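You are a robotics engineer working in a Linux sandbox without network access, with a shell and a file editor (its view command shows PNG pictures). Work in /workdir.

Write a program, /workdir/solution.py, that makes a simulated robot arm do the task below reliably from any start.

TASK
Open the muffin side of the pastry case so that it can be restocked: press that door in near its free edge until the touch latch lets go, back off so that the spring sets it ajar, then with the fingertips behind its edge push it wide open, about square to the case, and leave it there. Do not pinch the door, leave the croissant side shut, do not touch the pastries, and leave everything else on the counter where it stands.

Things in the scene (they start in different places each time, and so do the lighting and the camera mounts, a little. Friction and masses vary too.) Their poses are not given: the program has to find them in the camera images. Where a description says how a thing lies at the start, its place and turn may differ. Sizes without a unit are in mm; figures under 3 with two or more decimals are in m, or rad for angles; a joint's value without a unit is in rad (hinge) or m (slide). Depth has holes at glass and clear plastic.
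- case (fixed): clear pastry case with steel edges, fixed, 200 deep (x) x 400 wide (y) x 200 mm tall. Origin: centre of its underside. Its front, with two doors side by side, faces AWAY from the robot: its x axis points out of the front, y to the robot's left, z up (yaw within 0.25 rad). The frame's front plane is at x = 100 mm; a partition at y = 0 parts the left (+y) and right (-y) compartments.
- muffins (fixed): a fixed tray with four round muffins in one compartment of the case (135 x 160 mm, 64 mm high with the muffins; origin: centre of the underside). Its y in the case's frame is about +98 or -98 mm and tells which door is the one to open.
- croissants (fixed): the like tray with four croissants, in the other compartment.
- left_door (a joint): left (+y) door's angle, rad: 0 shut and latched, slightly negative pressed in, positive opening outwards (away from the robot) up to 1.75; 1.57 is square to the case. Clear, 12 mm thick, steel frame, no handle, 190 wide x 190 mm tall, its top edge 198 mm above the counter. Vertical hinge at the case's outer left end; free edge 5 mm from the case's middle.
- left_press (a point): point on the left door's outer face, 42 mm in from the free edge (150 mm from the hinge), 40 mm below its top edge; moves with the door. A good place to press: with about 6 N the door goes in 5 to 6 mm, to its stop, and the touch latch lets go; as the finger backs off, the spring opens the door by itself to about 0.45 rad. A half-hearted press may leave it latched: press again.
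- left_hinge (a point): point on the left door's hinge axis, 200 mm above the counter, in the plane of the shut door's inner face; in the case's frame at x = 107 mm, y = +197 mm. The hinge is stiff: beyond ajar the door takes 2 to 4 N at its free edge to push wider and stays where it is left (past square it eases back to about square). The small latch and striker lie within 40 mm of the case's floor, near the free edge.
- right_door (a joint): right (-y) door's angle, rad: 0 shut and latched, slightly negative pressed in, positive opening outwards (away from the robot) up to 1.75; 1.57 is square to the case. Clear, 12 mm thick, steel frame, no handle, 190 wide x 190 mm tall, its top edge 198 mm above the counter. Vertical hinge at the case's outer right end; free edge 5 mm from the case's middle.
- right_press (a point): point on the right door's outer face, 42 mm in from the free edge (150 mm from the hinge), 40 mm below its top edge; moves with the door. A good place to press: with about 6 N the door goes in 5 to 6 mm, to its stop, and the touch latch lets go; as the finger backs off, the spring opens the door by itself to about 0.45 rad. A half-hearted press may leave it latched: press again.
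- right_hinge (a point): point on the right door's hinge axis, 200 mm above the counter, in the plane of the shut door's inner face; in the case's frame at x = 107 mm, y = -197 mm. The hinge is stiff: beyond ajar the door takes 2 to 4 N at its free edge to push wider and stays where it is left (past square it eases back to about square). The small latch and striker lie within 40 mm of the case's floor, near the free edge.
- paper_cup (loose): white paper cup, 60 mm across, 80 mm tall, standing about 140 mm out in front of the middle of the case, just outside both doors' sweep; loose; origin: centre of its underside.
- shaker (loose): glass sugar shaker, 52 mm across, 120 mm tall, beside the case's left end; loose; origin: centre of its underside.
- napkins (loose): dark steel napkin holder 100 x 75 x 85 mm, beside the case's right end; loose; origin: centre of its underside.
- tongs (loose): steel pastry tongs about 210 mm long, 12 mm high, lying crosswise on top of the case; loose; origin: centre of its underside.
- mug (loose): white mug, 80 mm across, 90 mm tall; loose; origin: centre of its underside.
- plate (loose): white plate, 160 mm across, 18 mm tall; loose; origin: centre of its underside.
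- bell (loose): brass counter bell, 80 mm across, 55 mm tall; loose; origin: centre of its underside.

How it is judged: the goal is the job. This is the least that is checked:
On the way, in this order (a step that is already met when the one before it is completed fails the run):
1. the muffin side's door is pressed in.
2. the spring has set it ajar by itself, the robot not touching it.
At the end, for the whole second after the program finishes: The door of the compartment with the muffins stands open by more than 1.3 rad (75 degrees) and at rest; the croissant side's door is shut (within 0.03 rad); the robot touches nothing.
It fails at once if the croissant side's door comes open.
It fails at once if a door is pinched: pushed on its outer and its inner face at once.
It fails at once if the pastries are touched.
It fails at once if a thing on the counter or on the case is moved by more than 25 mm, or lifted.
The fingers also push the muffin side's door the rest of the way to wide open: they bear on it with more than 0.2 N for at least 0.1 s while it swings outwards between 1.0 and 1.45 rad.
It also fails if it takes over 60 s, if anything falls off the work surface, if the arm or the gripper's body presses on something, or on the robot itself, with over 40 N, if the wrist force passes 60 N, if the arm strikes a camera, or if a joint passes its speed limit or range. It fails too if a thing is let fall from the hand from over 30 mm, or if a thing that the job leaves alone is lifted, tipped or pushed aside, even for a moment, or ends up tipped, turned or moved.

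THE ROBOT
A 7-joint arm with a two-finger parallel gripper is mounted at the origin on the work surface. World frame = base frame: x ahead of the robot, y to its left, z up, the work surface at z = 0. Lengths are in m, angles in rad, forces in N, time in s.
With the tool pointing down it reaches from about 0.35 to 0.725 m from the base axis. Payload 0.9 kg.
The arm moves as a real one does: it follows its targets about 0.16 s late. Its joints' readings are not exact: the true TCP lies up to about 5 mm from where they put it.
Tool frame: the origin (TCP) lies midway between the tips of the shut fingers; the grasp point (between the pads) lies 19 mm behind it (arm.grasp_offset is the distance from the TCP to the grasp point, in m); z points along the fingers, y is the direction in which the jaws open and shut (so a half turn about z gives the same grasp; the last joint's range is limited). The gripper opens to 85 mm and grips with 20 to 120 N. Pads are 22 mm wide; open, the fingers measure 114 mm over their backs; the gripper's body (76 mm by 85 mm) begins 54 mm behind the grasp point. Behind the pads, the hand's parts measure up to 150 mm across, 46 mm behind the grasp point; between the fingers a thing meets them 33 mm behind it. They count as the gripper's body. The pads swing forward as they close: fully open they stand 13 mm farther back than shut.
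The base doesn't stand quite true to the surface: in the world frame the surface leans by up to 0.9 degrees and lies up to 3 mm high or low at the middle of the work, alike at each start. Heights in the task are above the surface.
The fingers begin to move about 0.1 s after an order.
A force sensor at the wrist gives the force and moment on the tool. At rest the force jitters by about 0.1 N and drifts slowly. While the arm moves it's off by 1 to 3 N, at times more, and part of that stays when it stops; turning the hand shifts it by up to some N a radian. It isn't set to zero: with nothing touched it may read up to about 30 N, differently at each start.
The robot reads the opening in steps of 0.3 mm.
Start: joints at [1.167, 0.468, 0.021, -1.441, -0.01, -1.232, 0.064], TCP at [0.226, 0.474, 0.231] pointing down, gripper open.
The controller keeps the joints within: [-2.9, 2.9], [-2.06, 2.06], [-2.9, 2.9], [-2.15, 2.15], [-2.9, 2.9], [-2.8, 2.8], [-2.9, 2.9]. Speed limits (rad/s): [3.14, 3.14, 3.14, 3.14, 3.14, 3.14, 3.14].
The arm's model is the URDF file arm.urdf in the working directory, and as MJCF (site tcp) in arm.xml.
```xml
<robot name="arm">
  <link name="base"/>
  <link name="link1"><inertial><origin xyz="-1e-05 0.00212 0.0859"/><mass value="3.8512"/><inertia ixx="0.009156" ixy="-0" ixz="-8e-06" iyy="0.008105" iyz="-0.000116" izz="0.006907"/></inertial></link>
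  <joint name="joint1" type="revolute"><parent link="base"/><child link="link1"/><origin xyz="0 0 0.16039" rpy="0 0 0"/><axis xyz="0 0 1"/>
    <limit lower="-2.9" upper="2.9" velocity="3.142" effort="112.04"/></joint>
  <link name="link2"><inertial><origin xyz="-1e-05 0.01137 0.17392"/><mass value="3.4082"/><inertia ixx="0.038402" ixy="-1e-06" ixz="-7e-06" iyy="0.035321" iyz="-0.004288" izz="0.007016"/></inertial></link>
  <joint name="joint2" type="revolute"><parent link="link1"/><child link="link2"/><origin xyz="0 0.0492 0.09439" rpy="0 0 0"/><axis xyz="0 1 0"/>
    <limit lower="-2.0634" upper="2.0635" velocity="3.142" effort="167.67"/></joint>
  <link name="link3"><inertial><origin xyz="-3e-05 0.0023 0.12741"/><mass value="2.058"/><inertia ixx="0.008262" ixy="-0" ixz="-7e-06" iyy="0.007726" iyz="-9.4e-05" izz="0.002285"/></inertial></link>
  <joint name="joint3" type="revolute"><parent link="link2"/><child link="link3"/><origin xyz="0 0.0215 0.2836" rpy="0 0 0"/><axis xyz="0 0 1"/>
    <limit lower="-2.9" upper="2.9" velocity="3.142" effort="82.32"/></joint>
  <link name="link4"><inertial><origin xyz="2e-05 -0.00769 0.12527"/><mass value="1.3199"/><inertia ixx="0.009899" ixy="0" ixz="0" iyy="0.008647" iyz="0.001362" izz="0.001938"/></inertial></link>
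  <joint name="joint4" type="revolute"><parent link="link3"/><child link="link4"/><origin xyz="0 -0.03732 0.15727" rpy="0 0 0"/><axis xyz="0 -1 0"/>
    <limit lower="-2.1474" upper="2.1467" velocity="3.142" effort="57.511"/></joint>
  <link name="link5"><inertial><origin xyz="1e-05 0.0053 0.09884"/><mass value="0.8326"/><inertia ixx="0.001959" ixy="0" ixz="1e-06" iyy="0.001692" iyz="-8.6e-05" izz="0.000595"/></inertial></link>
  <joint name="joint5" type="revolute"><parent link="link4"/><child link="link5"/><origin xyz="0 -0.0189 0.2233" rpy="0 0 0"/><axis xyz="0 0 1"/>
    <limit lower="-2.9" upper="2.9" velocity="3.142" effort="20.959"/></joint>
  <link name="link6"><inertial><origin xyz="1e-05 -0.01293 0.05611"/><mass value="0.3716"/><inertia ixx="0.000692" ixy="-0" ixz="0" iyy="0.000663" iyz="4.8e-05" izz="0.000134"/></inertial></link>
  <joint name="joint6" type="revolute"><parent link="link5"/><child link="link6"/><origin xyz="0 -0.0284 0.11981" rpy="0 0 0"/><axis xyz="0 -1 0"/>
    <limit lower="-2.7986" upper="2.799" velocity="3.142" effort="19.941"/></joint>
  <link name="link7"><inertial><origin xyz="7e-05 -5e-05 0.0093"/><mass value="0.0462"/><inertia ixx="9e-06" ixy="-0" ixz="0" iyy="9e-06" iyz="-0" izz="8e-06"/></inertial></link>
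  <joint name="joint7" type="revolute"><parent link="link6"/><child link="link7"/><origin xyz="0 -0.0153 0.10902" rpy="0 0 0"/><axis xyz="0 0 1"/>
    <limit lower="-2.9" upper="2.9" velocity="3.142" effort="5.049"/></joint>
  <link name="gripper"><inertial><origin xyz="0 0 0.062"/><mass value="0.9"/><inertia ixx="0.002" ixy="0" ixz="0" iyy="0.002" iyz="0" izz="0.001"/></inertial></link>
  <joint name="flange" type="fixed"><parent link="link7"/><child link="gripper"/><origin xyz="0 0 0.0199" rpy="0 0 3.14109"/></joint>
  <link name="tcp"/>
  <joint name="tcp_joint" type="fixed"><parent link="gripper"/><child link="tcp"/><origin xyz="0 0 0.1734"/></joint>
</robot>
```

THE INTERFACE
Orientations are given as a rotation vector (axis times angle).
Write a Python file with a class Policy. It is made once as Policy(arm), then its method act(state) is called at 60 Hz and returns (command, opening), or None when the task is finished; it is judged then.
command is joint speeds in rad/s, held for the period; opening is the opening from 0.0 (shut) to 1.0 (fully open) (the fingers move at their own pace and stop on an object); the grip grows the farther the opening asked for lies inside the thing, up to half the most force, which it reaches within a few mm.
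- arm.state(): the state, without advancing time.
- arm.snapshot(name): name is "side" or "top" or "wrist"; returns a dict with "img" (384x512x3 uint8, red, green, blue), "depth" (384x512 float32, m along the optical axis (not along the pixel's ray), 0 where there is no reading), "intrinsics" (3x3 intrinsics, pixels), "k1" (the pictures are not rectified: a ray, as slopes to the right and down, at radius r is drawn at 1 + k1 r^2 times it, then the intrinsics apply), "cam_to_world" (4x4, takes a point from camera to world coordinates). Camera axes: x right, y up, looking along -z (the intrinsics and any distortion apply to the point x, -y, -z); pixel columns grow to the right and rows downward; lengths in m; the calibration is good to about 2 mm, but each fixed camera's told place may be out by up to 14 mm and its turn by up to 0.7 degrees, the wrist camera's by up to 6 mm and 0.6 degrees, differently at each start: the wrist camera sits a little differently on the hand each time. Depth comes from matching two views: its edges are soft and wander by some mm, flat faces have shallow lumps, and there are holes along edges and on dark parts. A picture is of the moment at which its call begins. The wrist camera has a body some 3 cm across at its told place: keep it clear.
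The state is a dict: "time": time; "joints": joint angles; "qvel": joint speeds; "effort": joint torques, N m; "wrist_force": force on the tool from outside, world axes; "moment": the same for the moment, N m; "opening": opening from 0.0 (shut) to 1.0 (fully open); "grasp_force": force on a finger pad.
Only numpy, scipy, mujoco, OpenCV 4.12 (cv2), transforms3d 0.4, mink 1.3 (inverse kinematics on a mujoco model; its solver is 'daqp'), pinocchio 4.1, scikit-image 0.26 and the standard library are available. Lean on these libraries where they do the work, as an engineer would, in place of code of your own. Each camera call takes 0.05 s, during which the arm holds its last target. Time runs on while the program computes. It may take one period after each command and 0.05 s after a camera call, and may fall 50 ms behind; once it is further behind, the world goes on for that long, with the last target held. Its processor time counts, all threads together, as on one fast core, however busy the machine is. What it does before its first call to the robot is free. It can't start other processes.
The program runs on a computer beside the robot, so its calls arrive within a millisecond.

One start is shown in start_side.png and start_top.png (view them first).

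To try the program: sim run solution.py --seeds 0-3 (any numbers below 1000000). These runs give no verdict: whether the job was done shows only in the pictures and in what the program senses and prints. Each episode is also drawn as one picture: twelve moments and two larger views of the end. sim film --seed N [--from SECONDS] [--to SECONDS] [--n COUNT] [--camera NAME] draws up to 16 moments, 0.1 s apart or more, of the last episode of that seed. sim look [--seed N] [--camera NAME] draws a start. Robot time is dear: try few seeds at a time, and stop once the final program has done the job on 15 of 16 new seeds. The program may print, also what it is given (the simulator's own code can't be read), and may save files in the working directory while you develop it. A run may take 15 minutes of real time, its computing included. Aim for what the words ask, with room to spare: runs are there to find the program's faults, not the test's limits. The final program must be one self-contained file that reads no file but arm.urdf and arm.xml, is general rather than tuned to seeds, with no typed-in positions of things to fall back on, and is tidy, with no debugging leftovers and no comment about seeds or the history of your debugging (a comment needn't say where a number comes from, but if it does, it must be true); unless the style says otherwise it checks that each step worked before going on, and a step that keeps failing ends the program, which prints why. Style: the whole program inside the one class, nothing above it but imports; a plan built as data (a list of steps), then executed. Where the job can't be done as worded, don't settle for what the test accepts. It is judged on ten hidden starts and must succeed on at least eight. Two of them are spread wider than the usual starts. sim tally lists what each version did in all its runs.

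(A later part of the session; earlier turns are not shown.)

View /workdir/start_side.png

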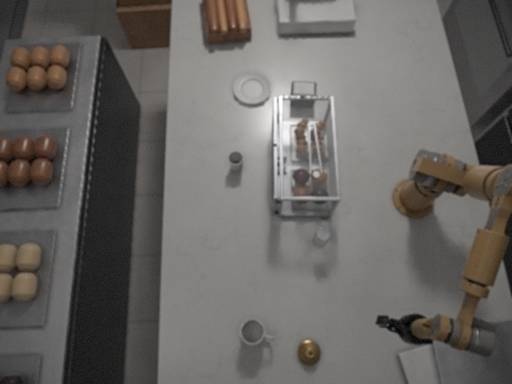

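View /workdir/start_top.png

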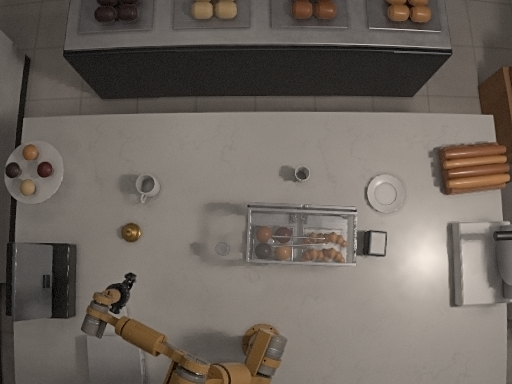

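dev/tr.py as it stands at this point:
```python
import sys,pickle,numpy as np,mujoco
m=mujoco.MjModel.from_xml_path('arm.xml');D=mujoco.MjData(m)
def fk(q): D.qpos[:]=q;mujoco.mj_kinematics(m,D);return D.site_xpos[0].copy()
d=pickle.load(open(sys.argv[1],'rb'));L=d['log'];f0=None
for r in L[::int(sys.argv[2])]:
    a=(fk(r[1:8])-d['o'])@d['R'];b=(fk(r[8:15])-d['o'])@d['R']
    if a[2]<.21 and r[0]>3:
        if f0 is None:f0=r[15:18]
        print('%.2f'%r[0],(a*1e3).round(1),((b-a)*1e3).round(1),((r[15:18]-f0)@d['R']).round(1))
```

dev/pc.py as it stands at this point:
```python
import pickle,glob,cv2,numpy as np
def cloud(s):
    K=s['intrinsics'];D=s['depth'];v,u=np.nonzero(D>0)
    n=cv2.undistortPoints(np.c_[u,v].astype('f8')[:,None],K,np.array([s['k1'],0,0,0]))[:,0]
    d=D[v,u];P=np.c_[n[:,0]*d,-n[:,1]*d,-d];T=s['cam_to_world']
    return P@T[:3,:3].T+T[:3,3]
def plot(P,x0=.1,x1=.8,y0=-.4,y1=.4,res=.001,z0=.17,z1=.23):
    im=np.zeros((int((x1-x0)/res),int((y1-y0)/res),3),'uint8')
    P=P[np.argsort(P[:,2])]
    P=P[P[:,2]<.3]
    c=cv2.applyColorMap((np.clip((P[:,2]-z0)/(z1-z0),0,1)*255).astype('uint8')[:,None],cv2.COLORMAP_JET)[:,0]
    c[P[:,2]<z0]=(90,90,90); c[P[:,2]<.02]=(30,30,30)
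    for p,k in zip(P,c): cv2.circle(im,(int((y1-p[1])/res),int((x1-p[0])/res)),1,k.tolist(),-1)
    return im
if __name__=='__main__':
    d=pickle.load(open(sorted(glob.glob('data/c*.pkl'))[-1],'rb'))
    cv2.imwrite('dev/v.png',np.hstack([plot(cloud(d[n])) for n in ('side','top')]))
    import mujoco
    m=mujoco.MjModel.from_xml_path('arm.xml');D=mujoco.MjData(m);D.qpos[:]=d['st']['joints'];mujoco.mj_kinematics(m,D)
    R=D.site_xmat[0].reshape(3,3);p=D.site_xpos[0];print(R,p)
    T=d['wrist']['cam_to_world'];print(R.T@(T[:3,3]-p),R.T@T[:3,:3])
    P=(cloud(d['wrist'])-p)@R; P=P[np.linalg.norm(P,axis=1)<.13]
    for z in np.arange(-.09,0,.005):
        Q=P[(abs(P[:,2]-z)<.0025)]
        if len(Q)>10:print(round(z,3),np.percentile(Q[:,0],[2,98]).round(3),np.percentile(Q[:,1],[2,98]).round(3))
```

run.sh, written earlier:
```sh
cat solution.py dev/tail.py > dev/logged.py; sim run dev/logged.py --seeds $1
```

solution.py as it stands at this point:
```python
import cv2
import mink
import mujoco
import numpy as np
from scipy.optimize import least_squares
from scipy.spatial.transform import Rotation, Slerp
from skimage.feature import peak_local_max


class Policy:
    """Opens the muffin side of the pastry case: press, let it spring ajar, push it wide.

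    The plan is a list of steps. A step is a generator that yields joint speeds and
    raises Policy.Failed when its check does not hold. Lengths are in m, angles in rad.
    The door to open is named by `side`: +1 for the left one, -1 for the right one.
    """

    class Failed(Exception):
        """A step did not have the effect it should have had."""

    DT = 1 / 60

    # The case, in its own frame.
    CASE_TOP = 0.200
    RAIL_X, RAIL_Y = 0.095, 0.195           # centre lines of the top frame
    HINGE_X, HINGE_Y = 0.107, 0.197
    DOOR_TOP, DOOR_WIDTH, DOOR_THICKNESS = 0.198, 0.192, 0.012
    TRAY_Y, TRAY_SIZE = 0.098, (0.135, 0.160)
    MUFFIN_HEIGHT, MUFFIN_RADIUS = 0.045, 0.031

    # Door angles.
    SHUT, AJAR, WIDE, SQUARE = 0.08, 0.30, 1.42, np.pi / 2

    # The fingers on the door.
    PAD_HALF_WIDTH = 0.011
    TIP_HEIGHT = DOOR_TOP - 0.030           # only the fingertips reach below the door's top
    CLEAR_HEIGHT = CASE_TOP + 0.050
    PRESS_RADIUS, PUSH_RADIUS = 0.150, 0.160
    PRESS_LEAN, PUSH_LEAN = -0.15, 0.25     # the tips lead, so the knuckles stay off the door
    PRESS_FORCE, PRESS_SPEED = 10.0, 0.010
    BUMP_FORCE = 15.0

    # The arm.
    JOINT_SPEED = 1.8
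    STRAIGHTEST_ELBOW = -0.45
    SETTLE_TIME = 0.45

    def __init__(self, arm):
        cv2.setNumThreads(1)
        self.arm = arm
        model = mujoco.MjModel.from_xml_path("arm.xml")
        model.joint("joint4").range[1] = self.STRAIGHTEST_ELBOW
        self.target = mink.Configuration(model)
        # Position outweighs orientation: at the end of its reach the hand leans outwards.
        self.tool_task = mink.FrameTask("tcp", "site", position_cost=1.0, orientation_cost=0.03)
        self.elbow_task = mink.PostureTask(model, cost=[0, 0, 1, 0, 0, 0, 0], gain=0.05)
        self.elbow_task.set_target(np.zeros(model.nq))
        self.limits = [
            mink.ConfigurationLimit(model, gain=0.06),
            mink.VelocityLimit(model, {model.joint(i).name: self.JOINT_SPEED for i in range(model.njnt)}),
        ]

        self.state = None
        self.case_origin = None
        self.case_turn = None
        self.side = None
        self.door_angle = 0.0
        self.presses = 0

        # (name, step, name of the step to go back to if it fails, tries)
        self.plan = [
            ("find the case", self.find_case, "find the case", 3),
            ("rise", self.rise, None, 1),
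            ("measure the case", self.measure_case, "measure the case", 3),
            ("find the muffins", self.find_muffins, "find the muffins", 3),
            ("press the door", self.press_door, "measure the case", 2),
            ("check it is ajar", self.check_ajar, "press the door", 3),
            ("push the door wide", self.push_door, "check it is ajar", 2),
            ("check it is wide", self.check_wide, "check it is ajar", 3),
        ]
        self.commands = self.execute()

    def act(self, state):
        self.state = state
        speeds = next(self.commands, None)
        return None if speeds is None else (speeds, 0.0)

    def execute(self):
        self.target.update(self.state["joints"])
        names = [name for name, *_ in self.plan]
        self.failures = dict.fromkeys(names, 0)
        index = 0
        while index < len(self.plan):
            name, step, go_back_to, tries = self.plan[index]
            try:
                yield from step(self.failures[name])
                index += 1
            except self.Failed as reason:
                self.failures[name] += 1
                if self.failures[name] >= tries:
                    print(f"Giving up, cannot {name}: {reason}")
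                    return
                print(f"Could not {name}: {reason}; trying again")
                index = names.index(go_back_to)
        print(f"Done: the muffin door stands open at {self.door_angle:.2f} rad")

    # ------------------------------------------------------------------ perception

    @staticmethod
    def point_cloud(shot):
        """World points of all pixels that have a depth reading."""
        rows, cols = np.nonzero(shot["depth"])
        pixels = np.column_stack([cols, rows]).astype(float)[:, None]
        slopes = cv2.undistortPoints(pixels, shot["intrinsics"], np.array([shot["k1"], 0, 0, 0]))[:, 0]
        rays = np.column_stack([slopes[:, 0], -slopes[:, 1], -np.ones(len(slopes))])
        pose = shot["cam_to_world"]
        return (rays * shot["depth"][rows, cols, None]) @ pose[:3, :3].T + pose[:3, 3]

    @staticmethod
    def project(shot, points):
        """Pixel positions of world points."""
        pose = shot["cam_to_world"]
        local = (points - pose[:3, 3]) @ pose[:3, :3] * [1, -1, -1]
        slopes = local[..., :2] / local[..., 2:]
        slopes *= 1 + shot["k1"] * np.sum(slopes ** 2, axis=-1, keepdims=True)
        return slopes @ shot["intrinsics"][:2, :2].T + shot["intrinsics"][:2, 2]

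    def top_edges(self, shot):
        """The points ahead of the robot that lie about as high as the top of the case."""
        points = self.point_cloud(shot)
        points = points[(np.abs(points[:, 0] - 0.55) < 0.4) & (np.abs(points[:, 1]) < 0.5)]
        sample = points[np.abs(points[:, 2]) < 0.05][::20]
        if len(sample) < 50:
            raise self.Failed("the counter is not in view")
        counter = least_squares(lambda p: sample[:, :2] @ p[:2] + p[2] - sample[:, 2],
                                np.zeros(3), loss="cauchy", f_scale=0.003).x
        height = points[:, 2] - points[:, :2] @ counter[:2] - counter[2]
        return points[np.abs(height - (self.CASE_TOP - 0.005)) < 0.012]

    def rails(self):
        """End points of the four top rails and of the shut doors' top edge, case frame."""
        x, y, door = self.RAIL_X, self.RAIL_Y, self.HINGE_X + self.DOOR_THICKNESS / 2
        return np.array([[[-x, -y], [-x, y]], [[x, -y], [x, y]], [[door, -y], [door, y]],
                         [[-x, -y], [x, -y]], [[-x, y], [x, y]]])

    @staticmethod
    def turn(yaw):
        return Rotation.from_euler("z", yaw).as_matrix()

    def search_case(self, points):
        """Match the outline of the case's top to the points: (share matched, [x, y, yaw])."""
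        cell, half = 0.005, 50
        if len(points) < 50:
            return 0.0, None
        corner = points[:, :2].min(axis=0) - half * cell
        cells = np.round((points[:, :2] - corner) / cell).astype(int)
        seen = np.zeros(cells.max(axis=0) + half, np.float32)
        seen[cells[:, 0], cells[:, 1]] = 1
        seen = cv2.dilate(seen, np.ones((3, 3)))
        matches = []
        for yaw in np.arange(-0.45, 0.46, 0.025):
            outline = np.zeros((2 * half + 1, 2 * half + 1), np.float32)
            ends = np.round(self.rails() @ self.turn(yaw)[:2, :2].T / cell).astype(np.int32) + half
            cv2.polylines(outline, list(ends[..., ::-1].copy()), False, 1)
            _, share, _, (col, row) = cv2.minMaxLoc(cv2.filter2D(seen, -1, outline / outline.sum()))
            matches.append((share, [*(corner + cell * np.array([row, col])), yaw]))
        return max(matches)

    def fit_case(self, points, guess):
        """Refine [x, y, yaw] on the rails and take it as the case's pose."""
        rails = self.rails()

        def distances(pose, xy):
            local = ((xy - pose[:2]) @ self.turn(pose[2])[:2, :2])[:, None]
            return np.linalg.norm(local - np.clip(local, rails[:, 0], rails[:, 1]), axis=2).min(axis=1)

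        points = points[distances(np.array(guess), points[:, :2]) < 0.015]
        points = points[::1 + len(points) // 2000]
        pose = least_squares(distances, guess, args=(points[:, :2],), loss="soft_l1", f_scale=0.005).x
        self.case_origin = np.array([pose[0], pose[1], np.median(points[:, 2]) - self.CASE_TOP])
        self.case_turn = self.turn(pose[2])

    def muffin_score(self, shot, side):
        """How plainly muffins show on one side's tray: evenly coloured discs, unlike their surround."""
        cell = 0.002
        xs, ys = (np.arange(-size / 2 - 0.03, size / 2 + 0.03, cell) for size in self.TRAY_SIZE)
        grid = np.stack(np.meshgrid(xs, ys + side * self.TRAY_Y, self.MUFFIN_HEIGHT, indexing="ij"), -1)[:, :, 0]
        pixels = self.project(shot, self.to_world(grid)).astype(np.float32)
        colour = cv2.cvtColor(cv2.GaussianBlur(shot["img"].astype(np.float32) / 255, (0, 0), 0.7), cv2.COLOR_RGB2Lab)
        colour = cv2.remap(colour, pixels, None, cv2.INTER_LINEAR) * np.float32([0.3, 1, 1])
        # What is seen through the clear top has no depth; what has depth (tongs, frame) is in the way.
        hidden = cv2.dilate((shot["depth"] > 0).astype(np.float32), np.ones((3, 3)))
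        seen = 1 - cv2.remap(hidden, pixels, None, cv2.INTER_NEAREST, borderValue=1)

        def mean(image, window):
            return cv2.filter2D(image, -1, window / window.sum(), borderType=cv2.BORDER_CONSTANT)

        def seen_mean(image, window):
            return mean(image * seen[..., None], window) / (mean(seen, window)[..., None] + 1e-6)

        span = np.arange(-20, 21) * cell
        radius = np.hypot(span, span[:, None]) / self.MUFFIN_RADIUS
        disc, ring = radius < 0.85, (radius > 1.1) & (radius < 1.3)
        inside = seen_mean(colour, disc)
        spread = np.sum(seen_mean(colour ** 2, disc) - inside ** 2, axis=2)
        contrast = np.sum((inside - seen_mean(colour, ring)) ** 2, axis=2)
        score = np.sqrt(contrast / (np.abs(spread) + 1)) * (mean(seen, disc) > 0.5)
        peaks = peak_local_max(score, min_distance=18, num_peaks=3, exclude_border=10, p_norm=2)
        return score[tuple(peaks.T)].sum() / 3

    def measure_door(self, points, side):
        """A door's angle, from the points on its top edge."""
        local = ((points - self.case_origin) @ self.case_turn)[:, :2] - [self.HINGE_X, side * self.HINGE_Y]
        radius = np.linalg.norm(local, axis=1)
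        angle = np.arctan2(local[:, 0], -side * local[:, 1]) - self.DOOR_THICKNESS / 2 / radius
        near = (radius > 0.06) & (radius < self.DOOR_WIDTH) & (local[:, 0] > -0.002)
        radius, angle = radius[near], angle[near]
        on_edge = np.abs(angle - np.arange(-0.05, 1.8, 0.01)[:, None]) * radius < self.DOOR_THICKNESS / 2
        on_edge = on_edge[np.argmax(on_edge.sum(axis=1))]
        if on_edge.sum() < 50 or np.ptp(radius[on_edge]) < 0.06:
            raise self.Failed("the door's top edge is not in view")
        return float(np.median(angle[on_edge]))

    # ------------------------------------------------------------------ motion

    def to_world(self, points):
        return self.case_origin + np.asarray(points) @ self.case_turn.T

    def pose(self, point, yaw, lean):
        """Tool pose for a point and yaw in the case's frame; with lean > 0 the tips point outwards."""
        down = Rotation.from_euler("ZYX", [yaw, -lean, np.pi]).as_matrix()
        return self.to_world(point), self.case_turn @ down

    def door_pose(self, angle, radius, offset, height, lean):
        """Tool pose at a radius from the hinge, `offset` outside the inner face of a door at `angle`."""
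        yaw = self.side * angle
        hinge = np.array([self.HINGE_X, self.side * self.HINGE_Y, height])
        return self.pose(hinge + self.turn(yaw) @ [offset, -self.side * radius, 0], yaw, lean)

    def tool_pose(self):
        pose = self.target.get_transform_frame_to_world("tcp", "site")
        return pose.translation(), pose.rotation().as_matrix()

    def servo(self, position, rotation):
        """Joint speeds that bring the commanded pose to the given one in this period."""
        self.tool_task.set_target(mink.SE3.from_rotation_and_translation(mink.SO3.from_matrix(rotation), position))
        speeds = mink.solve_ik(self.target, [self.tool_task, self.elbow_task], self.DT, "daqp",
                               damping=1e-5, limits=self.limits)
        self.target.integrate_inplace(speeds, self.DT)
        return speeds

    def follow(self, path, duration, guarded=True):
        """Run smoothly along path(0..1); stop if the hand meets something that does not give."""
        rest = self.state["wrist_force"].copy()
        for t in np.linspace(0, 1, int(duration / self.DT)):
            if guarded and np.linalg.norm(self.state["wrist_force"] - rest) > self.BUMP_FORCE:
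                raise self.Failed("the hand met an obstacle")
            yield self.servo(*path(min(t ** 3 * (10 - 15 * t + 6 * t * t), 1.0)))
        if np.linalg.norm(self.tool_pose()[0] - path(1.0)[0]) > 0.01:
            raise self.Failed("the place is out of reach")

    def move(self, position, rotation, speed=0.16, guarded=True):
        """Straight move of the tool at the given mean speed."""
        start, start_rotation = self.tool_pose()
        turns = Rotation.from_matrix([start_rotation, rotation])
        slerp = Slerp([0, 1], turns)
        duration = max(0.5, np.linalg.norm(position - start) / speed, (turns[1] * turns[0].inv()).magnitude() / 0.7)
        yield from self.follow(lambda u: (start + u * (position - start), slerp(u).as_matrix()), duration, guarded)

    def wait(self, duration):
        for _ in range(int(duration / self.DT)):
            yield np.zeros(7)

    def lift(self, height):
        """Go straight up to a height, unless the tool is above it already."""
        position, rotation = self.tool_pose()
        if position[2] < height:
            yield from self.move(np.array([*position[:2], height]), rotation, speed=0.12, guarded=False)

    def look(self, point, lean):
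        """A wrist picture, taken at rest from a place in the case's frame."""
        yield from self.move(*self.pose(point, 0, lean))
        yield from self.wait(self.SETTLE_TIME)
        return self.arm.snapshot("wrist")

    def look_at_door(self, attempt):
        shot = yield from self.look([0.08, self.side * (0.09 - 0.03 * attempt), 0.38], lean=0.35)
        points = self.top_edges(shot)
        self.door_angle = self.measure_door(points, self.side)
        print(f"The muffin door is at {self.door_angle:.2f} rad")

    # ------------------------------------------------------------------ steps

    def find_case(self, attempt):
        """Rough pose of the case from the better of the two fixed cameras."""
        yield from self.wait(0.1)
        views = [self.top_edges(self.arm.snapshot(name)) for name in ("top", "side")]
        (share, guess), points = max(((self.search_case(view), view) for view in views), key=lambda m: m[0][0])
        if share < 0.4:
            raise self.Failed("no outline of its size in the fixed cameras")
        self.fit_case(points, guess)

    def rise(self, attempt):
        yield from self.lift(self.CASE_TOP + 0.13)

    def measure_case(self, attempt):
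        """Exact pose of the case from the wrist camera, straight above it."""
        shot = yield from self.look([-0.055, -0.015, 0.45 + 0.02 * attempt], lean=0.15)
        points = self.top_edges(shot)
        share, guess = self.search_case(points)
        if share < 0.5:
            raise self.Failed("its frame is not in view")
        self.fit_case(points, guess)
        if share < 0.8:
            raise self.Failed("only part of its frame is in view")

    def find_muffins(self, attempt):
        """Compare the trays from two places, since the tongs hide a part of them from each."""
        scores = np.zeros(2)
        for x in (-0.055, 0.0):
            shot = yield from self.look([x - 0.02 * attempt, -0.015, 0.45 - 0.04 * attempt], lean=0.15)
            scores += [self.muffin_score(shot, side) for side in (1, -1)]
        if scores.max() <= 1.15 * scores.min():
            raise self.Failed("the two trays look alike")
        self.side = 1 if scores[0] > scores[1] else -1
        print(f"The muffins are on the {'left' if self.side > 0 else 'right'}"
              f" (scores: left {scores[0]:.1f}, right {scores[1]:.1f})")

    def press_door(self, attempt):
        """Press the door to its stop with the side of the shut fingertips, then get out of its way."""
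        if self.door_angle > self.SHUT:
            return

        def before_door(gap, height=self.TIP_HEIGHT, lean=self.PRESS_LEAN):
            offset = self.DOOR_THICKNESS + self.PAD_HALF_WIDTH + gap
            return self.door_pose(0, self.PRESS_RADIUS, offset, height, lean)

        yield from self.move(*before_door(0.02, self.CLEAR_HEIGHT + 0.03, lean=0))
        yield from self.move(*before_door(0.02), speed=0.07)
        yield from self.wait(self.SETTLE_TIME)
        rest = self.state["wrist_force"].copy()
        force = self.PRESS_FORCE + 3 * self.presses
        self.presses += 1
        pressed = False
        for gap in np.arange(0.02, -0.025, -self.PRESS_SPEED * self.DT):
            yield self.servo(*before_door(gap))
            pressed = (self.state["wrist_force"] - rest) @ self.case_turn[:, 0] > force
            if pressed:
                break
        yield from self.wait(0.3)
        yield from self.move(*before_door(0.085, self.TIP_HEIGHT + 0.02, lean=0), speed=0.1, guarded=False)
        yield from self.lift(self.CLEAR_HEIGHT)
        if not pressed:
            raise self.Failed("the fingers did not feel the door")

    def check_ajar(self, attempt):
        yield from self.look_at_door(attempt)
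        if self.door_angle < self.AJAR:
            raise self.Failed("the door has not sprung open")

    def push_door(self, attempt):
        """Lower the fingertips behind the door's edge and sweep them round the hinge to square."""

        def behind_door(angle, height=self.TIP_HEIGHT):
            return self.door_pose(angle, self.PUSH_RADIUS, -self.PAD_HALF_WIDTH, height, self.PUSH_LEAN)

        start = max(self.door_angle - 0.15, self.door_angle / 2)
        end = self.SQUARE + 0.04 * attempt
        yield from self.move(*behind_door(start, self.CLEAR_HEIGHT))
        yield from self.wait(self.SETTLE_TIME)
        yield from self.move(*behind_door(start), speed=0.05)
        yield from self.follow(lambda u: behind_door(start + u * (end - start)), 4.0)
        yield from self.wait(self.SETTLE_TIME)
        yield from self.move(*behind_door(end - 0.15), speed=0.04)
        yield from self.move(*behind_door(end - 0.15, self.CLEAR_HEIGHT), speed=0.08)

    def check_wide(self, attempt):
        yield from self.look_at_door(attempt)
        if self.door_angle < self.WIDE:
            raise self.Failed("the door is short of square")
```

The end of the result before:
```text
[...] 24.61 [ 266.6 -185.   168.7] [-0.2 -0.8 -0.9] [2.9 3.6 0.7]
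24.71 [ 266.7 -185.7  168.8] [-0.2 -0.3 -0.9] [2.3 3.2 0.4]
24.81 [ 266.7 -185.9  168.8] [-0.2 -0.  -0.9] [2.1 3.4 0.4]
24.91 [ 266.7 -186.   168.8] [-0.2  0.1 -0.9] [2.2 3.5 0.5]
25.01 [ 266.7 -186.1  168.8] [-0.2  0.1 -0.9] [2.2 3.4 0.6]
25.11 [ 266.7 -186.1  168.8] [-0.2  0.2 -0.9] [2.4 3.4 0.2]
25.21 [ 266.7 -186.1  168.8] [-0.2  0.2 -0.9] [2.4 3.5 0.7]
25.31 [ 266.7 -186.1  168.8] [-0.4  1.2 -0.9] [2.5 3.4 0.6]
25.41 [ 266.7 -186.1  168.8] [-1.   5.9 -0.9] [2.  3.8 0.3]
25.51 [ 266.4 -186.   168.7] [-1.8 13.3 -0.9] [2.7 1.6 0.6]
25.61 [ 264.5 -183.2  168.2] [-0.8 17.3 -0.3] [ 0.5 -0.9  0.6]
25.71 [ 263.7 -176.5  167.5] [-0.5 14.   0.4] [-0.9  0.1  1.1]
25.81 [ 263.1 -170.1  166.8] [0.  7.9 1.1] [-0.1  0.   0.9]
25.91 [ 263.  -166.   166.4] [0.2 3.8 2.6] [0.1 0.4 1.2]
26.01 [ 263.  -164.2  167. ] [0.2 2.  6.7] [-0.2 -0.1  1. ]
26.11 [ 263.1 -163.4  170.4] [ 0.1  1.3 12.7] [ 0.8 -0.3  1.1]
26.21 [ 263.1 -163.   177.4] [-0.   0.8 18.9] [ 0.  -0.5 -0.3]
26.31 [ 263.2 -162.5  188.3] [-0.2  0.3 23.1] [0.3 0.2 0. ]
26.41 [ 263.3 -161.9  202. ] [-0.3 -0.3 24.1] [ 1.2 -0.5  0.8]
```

```bash
cd /workdir; python3 - <<'E'
s=open('solution.py').read()
def rep(a,b):
    global s
    assert s.count(a)==1,a
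    s=s.replace(a,b)
rep('''            ("rise", self.rise, None, 1),
''','''            ("rise above the case", self.rise, None, 1),
''')
rep('''            ("check it is wide", self.check_wide, "check it is ajar", 3),
''','''            ("check it is wide", self.check_wide, "check it is ajar", 3),
            ("check the other door", self.check_other_door, "check the other door", 2),
''')
i=s.index('    def execute');j=s.index('    # ------------------------------------------------------------------ perception')
s=s[:i]+'''    def execute(self):
        """Run the plan. Each step is told how often it has been run before."""
        self.target.update(self.state["joints"])
        names = [name for name, *_ in self.plan]
        runs, failures = Counter(), Counter()
        index = 0
        while index < len(self.plan):
            name, step, go_back_to, tries = self.plan[index]
            runs[name] += 1
            try:
                yield from step(runs[name] - 1)
                index += 1
            except self.Failed as reason:
                failures[name] += 1
                print(f"Step '{name}' failed: {reason}")
                yield from self.lift(self.CLEAR_HEIGHT)
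                if failures[name] >= tries:
                    print(f"Giving up after {tries} tries at '{name}'")
                    return
                index = names.index(go_back_to)
        print(f"Done: the muffin door stands open at {self.door_angle:.2f} rad")

'''+s[j:]
rep("import cv2\n","from collections import Counter\n\nimport cv2\n")
rep("        self.presses = 0\n","")
rep("        self.presses += 1\n","")
rep("3 * self.presses","3 * attempt")
rep('''        if np.linalg.norm(self.tool_pose()[0] - path(1.0)[0]) > 0.01:''','''        if guarded and np.linalg.norm(self.tool_pose()[0] - path(1.0)[0]) > 0.01:''')
rep('''        """Run smoothly along path(0..1); stop if the hand meets something that does not give."""''','''        """Run smoothly along path(0..1). Guarded, it fails at an obstacle or if it ends short."""''')
rep('''right {scores[1]:.1f})")
''','''right {scores[1]:.1f})")
        self.door_angle = self.measure_door(shot, self.side)
''')
rep('''    def measure_door(self, points, side):
        """A door's angle, from the points on its top edge."""
''','''    def measure_door(self, shot, side):
        """A door's angle, from the points on its top edge."""
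        points = self.top_edges(shot)
''')
rep('''        on_edge = on_edge[np.argmax(on_edge.sum(axis=1))]''','''        on_edge = on_edge[np.argmax(on_edge.sum(axis=1))]''')
rep('''        points = self.top_edges(shot)
        self.door_angle = self.measure_door(points, self.side)
''','''        self.door_angle = self.measure_door(shot, self.side)
''')
rep("self.side * (0.09 - 0.03 * attempt), 0.38]","self.side * (0.09 - 0.02 * attempt), 0.38]")
s+='''
    def check_other_door(self, attempt):
        shot = yield from self.look([0.08, self.side * (0.03 - 0.06 * attempt), 0.38], lean=0.35)
        angle = self.measure_door(shot, -self.side)
        print(f"The croissant door is at {angle:.2f} rad")
        if angle > self.SHUT:
            raise self.Failed("the croissant door is not shut")
'''
rep("self.door_angle = 0.0","self.door_angle = None")
open('solution.py','w').write(s)
E
sh dev/run.sh 2-7 | grep -v drawn
```

```text
seed 2: ran (31.61 s, 1.26 s of it while the program computed)
  peaks (forces smoothed over 0.04 s; joint_speed as a share of its limit): {'wrist_N': 14.33, 'joint_speed': 0.41}
  printed:
    The muffins are on the right (scores: left 3.6, right 8.5)
    The muffin door is at 0.44 rad
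    The muffin door is at 1.51 rad
    The croissant door is at 0.01 rad
    Done: the muffin door stands open at 1.51 rad
    /workdir/data/r006.pkl [ 0.466 -0.056  0.   ] -0.226
seed 3: ran (32.62 s, 1.22 s of it while the program computed)
  peaks (forces smoothed over 0.04 s; joint_speed as a share of its limit): {'wrist_N': 14.14, 'joint_speed': 0.48}
  printed:
    The muffins are on the right (scores: left 3.5, right 8.3)
    The muffin door is at 0.44 rad
    The muffin door is at 1.54 rad
    The croissant door is at -0.00 rad
    Done: the muffin door stands open at 1.54 rad
    /workdir/data/r007.pkl [ 0.486 -0.136  0.001] 0.026
seed 4: ran (31.92 s, 0.86 s of it while the program computed)
  peaks (forces smoothed over 0.04 s; joint_speed as a share of its limit): {'wrist_N': 14.02, 'joint_speed': 0.42}
  printed:
    The muffins are on the right (scores: left 3.3, right 8.8)
    The muffin door is at 0.44 rad
    The muffin door is at 1.55 rad
    The croissant door is at 0.00 rad
    Done: the muffin door stands open at 1.55 rad
    /workdir/data/r008.pkl [ 0.542 -0.031 -0.008] -0.218
seed 5: ran (31.77 s, 0.81 s of it while the program computed)
  peaks (forces smoothed over 0.04 s; joint_speed as a share of its limit): {'wrist_N': 14.57, 'joint_speed': 0.47}
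  printed:
    The muffins are on the left (scores: left 9.6, right 3.1)
    The muffin door is at 0.46 rad
    The muffin door is at 1.52 rad
    The croissant door is at -0.00 rad
    Done: the muffin door stands open at 1.52 rad
    /workdir/data/r009.pkl [0.446 0.038 0.001] -0.126
seed 6: ran (32.23 s, 0.9 s of it while the program computed)
  peaks (forces smoothed over 0.04 s; joint_speed as a share of its limit): {'wrist_N': 14.53, 'joint_speed': 0.42}
  printed:
    The muffins are on the left (scores: left 7.9, right 3.3)
    The muffin door is at 0.44 rad
    The muffin door is at 1.53 rad
    The croissant door is at -0.00 rad
    Done: the muffin door stands open at 1.53 rad
    /workdir/data/r010.pkl [ 0.516 -0.133  0.004] -0.075
seed 7: ran (31.33 s, 0.67 s of it while the program computed)
  peaks (forces smoothed over 0.04 s; joint_speed as a share of its limit): {'wrist_N': 14.36, 'joint_speed': 0.43}
  printed:
    The muffins are on the right (scores: left 3.4, right 8.4)
    The muffin door is at 0.43 rad
    The muffin door is at 1.54 rad
    The croissant door is at -0.00 rad
    Done: the muffin door stands open at 1.54 rad
    /workdir/data/r011.pkl [ 0.485 -0.046  0.   ] -0.145
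6 run
```

```bash
cd /workdir; cat > dev/m.py <<'E'
import sys,glob,pickle,numpy as np; sys.path[:0]=['.']
from solution import Policy
p=Policy(None)
for f in sorted(glob.glob('data/r*.pkl'))[int(sys.argv[1]):]:
    d=pickle.load(open(f,'rb'));o=[]
    for n,t,s in d['shots'][:3]:
        P=p.top_edges(s);sh,g=p.search_case(P);p.fit_case(P,g);o.append('%s %.2f d=%s'%(n,sh,((p.case_origin-d['o'])*1e3).round()))
    sc=[[round(p.muffin_score(s,k*d['side']),1) for k in (1,-1)] for n,t,s in d['shots'][3:5]]
    print(f,*o,np.array(sc).ravel(),round(p.measure_door(d['shots'][4][2],d['side']),3))
E
python3 dev/m.py 0; sim film --seed 5 --from 12.2 --to 26 --n 16 --camera wrist
cat solution.py > dev/fault.py; cat >> dev/fault.py <<'E'

_P=Policy
class Policy(_P):
    def press_door(s,a):
        s.PRESS_FORCE = 2.0 if a==0 else 7.0
        yield from super().press_door(a)
    def push_door(s,a):
        s.SQUARE = 1.15 if a==0 else np.pi/2
        yield from super().push_door(a)
E
sim run dev/fault.py --seeds 8
```

```text
data/r004.pkl top 0.80 d=[10.  5. 11.] side 0.79 d=[ -5.   8. -15.] wrist 1.00 d=[0. 0. 0.] [3.6 2.1 3.6 2.5] -0.004
data/r005.pkl top 0.64 d=[-10.  19. -10.] side 0.85 d=[ -2.  -4. -11.] wrist 1.00 d=[0. 0. 0.] [3.3 2.  3.3 1.6] -0.004
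data/r006.pkl top 0.72 d=[17.  6. 12.] side 0.78 d=[22. 19. -6.] wrist 1.00 d=[0. 0. 0.] [4.3 1.6 4.2 2. ] -0.007
data/r007.pkl top 0.67 d=[  2. -12.  12.] side 0.65 d=[4. 5. 2.] wrist 1.00 d=[0. 0. 0.] [4.2 1.7 4.1 1.8] -0.004
data/r008.pkl top 0.74 d=[ -9.   7. -15.] side 0.77 d=[-8.  2. -2.] wrist 1.00 d=[0. 0. 0.] [4.4 1.9 4.3 1.4] -0.01
data/r009.pkl top 0.55 d=[ -5.   7. -15.] side 0.43 d=[-8. 11. -1.] wrist 1.00 d=[0. 0. 0.] [4.8 1.4 4.7 1.8] -0.004
data/r010.pkl top 0.69 d=[1. 5. 6.] side 0.60 d=[  8.  17. -13.] wrist 1.00 d=[0. 0. 0.] [3.8 1.6 4.  1.7] -0.004
data/r011.pkl top 0.68 d=[10.  3. -1.] side 0.69 d=[ 2. 10. -8.] wrist 1.00 d=[0. 0. 0.] [4.4 1.1 4.  2.3] -0.01
picture: /workdir/pics/part_0_5.png
seed 8: ran (51.37 s, 0.62 s of it while the program computed)
  peaks (forces smoothed over 0.04 s; joint_speed as a share of its limit): {'wrist_N': 15.07, 'joint_speed': 0.51}
  printed:
    The muffins are on the left (scores: left 8.0, right 3.4)
    The muffin door is at -0.01 rad
    Step 'check it is ajar' failed: the door has not sprung open
    The muffin door is at 0.45 rad
    The muffin door is at 1.12 rad
    Step 'check it is wide' failed: the door is short of square
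    The muffin door is at 1.11 rad
    The muffin door is at 1.58 rad
    The croissant door is at -0.00 rad
    Done: the muffin door stands open at 1.58 rad
seed 8 drawn, picture: /workdir/pics/film_14_8.png
1 run
```

View /workdir/pics/part_0_5.png

```bash
cd /workdir; python3 dev/tr.py data/r008.pkl 9 | cut -c1-80; cat > dev/m2.py <<'E'
import sys,pickle; sys.path[:0]=['.','dev']
from pc import *
from solution import Policy
p=Policy(None);d=pickle.load(open('data/r009.pkl','rb'));o=[]
for n,t,s in d['shots'][:2]:
    o.append(np.hstack([plot(cloud(s),.25,.65,-.3,.35),plot(p.top_edges(s),.25,.65,-.3,.35)]))
cv2.imwrite('dev/v.png',np.vstack(o))
E
python3 dev/m2.py
```

View /workdir/dev/v.png

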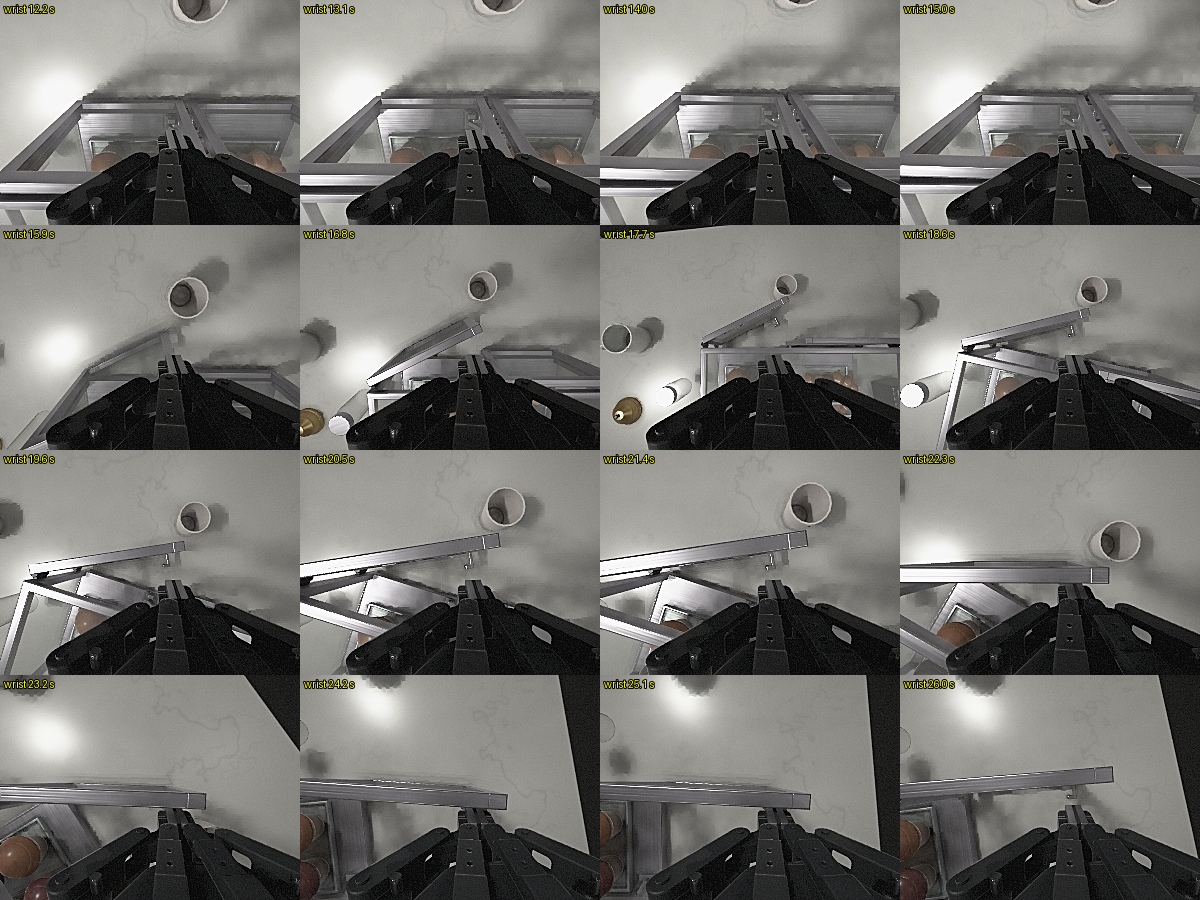

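```text
10.56 [150.2 -47.1 194.8] [ -0.2   0.1 -15.9] [0. 0. 0.]
10.71 [150.4 -47.1 181.4] [ -0.4   0.1 -10.4] [-0.5  0.2  0.5]
10.86 [150.4 -47.1 172.9] [-0.4  0.1 -4.8] [-0.8  0.6  0.6]
11.01 [150.4 -46.9 169.6] [-0.4 -0.1 -1.6] [-1.   0.8  0.9]
11.16 [150.4 -46.9 169.1] [-0.4 -0.1 -1.1] [-0.8  0.5  1.1]
11.31 [150.4 -46.9 168.9] [-0.4 -0.1 -0.9] [-0.7  0.5  0.8]
11.46 [150.3 -46.9 168.8] [-0.8 -0.1 -0.8] [-0.8  0.6  1. ]
11.61 [150.1 -47.  168.6] [-2.1 -0.  -0.6] [-0.9  0.6  1.3]
11.76 [148.3 -47.1 166.3] [-1.8  0.1  1.7] [-0.7  0.9  0.5]
11.91 [146.9 -47.3 167.7] [-1.9  0.3  0.3] [-1.   0.2  1.2]
12.06 [145.5 -47.4 168.4] [-2.   0.4 -0.4] [-0.9  0.5  0.8]
12.21 [144.  -47.5 168.6] [-2.   0.5 -0.6] [-1.   0.6  0.8]
12.36 [142.5 -47.7 168.6] [-2.   0.7 -0.6] [-0.4  0.5  1.1]
12.51 [141.  -47.8 168.6] [-2.   0.8 -0.6] [-0.5  0.4  1. ]
12.66 [139.5 -47.8 168.6] [-2.   0.8 -0.6] [-0.7  0.9  0.9]
12.81 [138.1 -47.8 168.6] [-2.1  0.8 -0.6] [-0.5  0.4  1.1]
12.96 [136.5 -47.3 168.6] [-2.   0.3 -0.6] [-0.9  0.4  0.9]
13.11 [135.  -47.  168.6] [-2.   0.  -0.6] [-0.7  0.7  0.6]
13.26 [133.5 -46.9 168.6] [-2.  -0.1 -0.6] [-0.8  0.9  0.9]
13.41 [132.  -46.9 168.6] [-2.  -0.1 -0.6] [-0.7  0.9  1. ]
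13.56 [130.5 -46.9 168.6] [-2.  -0.1 -0.6] [-0.7  0.6  0.7]
13.71 [129.  -46.9 168.6] [-2.  -0.1 -0.6] [-0.9  0.8  0.9]
13.86 [128.5 -46.9 168.7] [-3.  -0.1 -0.7] [ 3.4  0.3 -0.4]
14.01 [127.2 -46.8 168.7] [-3.2 -0.2 -0.7] [ 4.9  0.9 -0.4]
14.16 [125.7 -46.7 168.8] [-3.2 -0.3 -0.8] [ 5.4  1.4 -0.8]
14.31 [124.3 -46.7 168.8] [-3.3 -0.3 -0.8] [ 4.9  1.6 -1.2]
14.46 [122.8 -46.6 168.8] [-3.3 -0.4 -0.8] [ 5.2  1.2 -0.4]
14.61 [122.7 -46.6 168.9] [-4.2 -0.4 -0.9] [10.1  1.2 -2.2]
14.76 [122.7 -46.6 168.9] [-4.2 -0.4 -0.9] [12.4  1.1 -3.5]
14.91 [122.7 -46.6 168.9] [-4.2 -0.4 -0.9] [12.7  1.2 -3.7]
15.06 [122.7 -46.6 168.9] [ 0.7 -0.4  0.1] [12.5  1.3 -3.5]
15.21 [123.5 -46.5 171. ] [17.  -0.5  1.5] [-0.2  0.5 -0.2]
15.36 [138.6 -45.  175.4] [28.1 -2.   2.6] [ 0.5 -0.7  0.1]
15.51 [161.7 -44.2 179.7] [31.2 -2.8  3.7] [-1.3  0.5  0.5]
15.66 [186.6 -43.5 184.7] [23.4 -3.5  2.2] [-0.6 -0.4  0. ]
15.81 [204.9 -43.8 188.3] [ 9.9 -3.2 -0.3] [-1.4  0.7  0.9]
15.96 [212.4 -45.4 188.8] [ 2.4 -1.6  2.1] [-0.5  0.6  0.2]
16.11 [215.  -46.4 191. ] [-0.3 -0.7 24.3] [-0.5  0.4 -0.3]
16.26 [214.7 -47.1 209.6] [-0.1  0.  37.5] [-0.3  0.2 -0.3]
20.51 [142.5 -40.4 206. ] [ -0.4  -0.1 -15.9] [-0.9  0.4  1.2]
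20.66 [142.5 -40.4 192.6] [ -0.3  -0.1 -13.5] [-1.4  1.   1.3]
20.81 [142.5 -40.4 181.5] [-0.3 -0.2 -9.6] [-1.1 -0.3  0.9]
20.96 [142.5 -40.4 173.9] [-0.3 -0.2 -5.3] [-1.   0.8  0.6]
21.11 [142.5 -40.5 170.1] [-0.3 -0.  -2.1] [-1.2  0.5  0.8]
21.26 [142.6 -40.6 169.1] [-0.4  0.1 -1.1] [-1.2  0.7  0.9]
21.41 [142.6 -40.6 168.9] [ 0.2 -0.  -0.9] [-1.   0.6  0.9]
21.56 [142.6 -40.8 168. ] [ 1.8 -0.2  0. ] [-1.5  0.8  1.2]
21.71 [143.8 -41.3 167.6] [ 3.3 -0.5  0.4] [-1.   0.5  1. ]
21.86 [147.1 -41.9 168.4] [ 4.4 -1.  -0.4] [-1.7  1.1  0.3]
22.01 [151.3 -42.9 168.6] [ 5.9 -1.8 -0.6] [-0.7  1.4  1.3]
22.16 [157.  -44.3 168.7] [ 7.5 -2.9 -0.7] [-0.5  1.   0.5]
22.31 [164.  -46.  168.8] [ 9.1 -4.8 -0.8] [ 0.1  0.9 -0.3]
22.46 [172.2 -48.1 168.7] [10.7 -7.5 -0.7] [-1.9  1.9  0.6]
22.61 [181.6 -52.4 168.6] [11.7 -9.4 -0.6] [-0.5  1.2  0. ]
22.76 [191.8 -58.3 168.6] [ 12.2 -11.1  -0.6] [-3.2  0.2  2.5]
22.91 [202.5 -65.5 168.6] [ 12.3 -12.7  -0.6] [-0.9  0.1  0.9]
23.06 [213.1 -74.1 168.5] [ 11.9 -14.3  -0.5] [-2.5  0.6  0.8]
23.21 [223.4 -83.8 168.5] [ 10.9 -15.6  -0.5] [-2.6  2.4  0.9]
23.36 [233.1 -94.6 168.3] [  9.3 -16.5  -0.3] [-2.   2.9  1.8]
23.51 [ 241.4 -105.9  168.2] [  7.8 -17.2  -0.2] [-2.   1.6  1.6]
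23.66 [ 248.4 -117.3  168.1] [  6.2 -17.5  -0.1] [-1.7  1.6  1.5]
23.81 [ 253.7 -128.4  168.1] [  5.  -17.5  -0.2] [1.3 2.3 1.2]
23.96 [ 257.9 -139.3  168.1] [  3.7 -16.6  -0.2] [ 1.4  2.6 -0.2]
24.11 [ 261.2 -149.5  168.2] [  2.4 -15.3  -0.3] [2.  4.3 0.7]
24.26 [ 263.6 -158.5  168.3] [  1.3 -13.5  -0.5] [ 1.4  4.4 -0.1]
24.41 [ 265.1 -168.   168.5] [ 0.6 -9.6 -0.6] [ 2.2  3.8 -0.2]
24.56 [ 265.8 -175.7  168.6] [ 0.3 -5.9 -0.8] [ 1.6  4.5 -0. ]
24.71 [ 266.3 -180.8  168.7] [ 0.  -3.5 -0.9] [2.2 4.5 0.5]
24.86 [ 266.5 -183.8  168.8] [-0.1 -1.8 -0.9] [2.1 3.5 0.9]
25.01 [ 266.7 -185.4  168.8] [-0.2 -0.6 -0.9] [2.2 3.2 0.7]
25.16 [ 266.7 -186.   168.8] [-0.3 -0.  -1. ] [2.5 3.8 0.6]
25.31 [ 266.7 -186.1  168.8] [-0.3  0.1 -1. ] [2.3 3.8 0.7]
25.46 [ 266.7 -186.1  168.8] [-0.3  0.2 -1. ] [2.4 3.8 0.6]
25.61 [ 266.7 -186.2  168.8] [-0.3  0.2 -1. ] [2.4 3.8 0.8]
25.76 [ 266.7 -186.2  168.8] [-0.9  4.8 -0.9] [2.3 3.6 0.8]
25.91 [ 266.  -185.6  168.7] [-1.7 15.4 -0.8] [0.1 0.2 1. ]
26.06 [ 264.2 -177.4  167.9] [-1.  14.6 -0.1] [0.2 0.7 0.6]
26.21 [ 263.3 -168.2  167.2] [-0.2  5.9  0.8] [-1.2  0.5  0.3]
26.36 [ 263.1 -164.3  166.9] [0.  2.1 5.7] [-1.1  0.9  0.1]
26.51 [ 263.  -163.3  171.6] [ 0.1  1.1 15.6] [-1.3  0.8  0.8]
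26.66 [ 263.2 -162.6  186. ] [-0.1  0.4 22.9] [ 0.3  1.2 -0.7]
26.81 [ 263.3 -161.7  206.8] [-0.3 -0.5 23.7] [ 0.1  0.5 -0.1]
```

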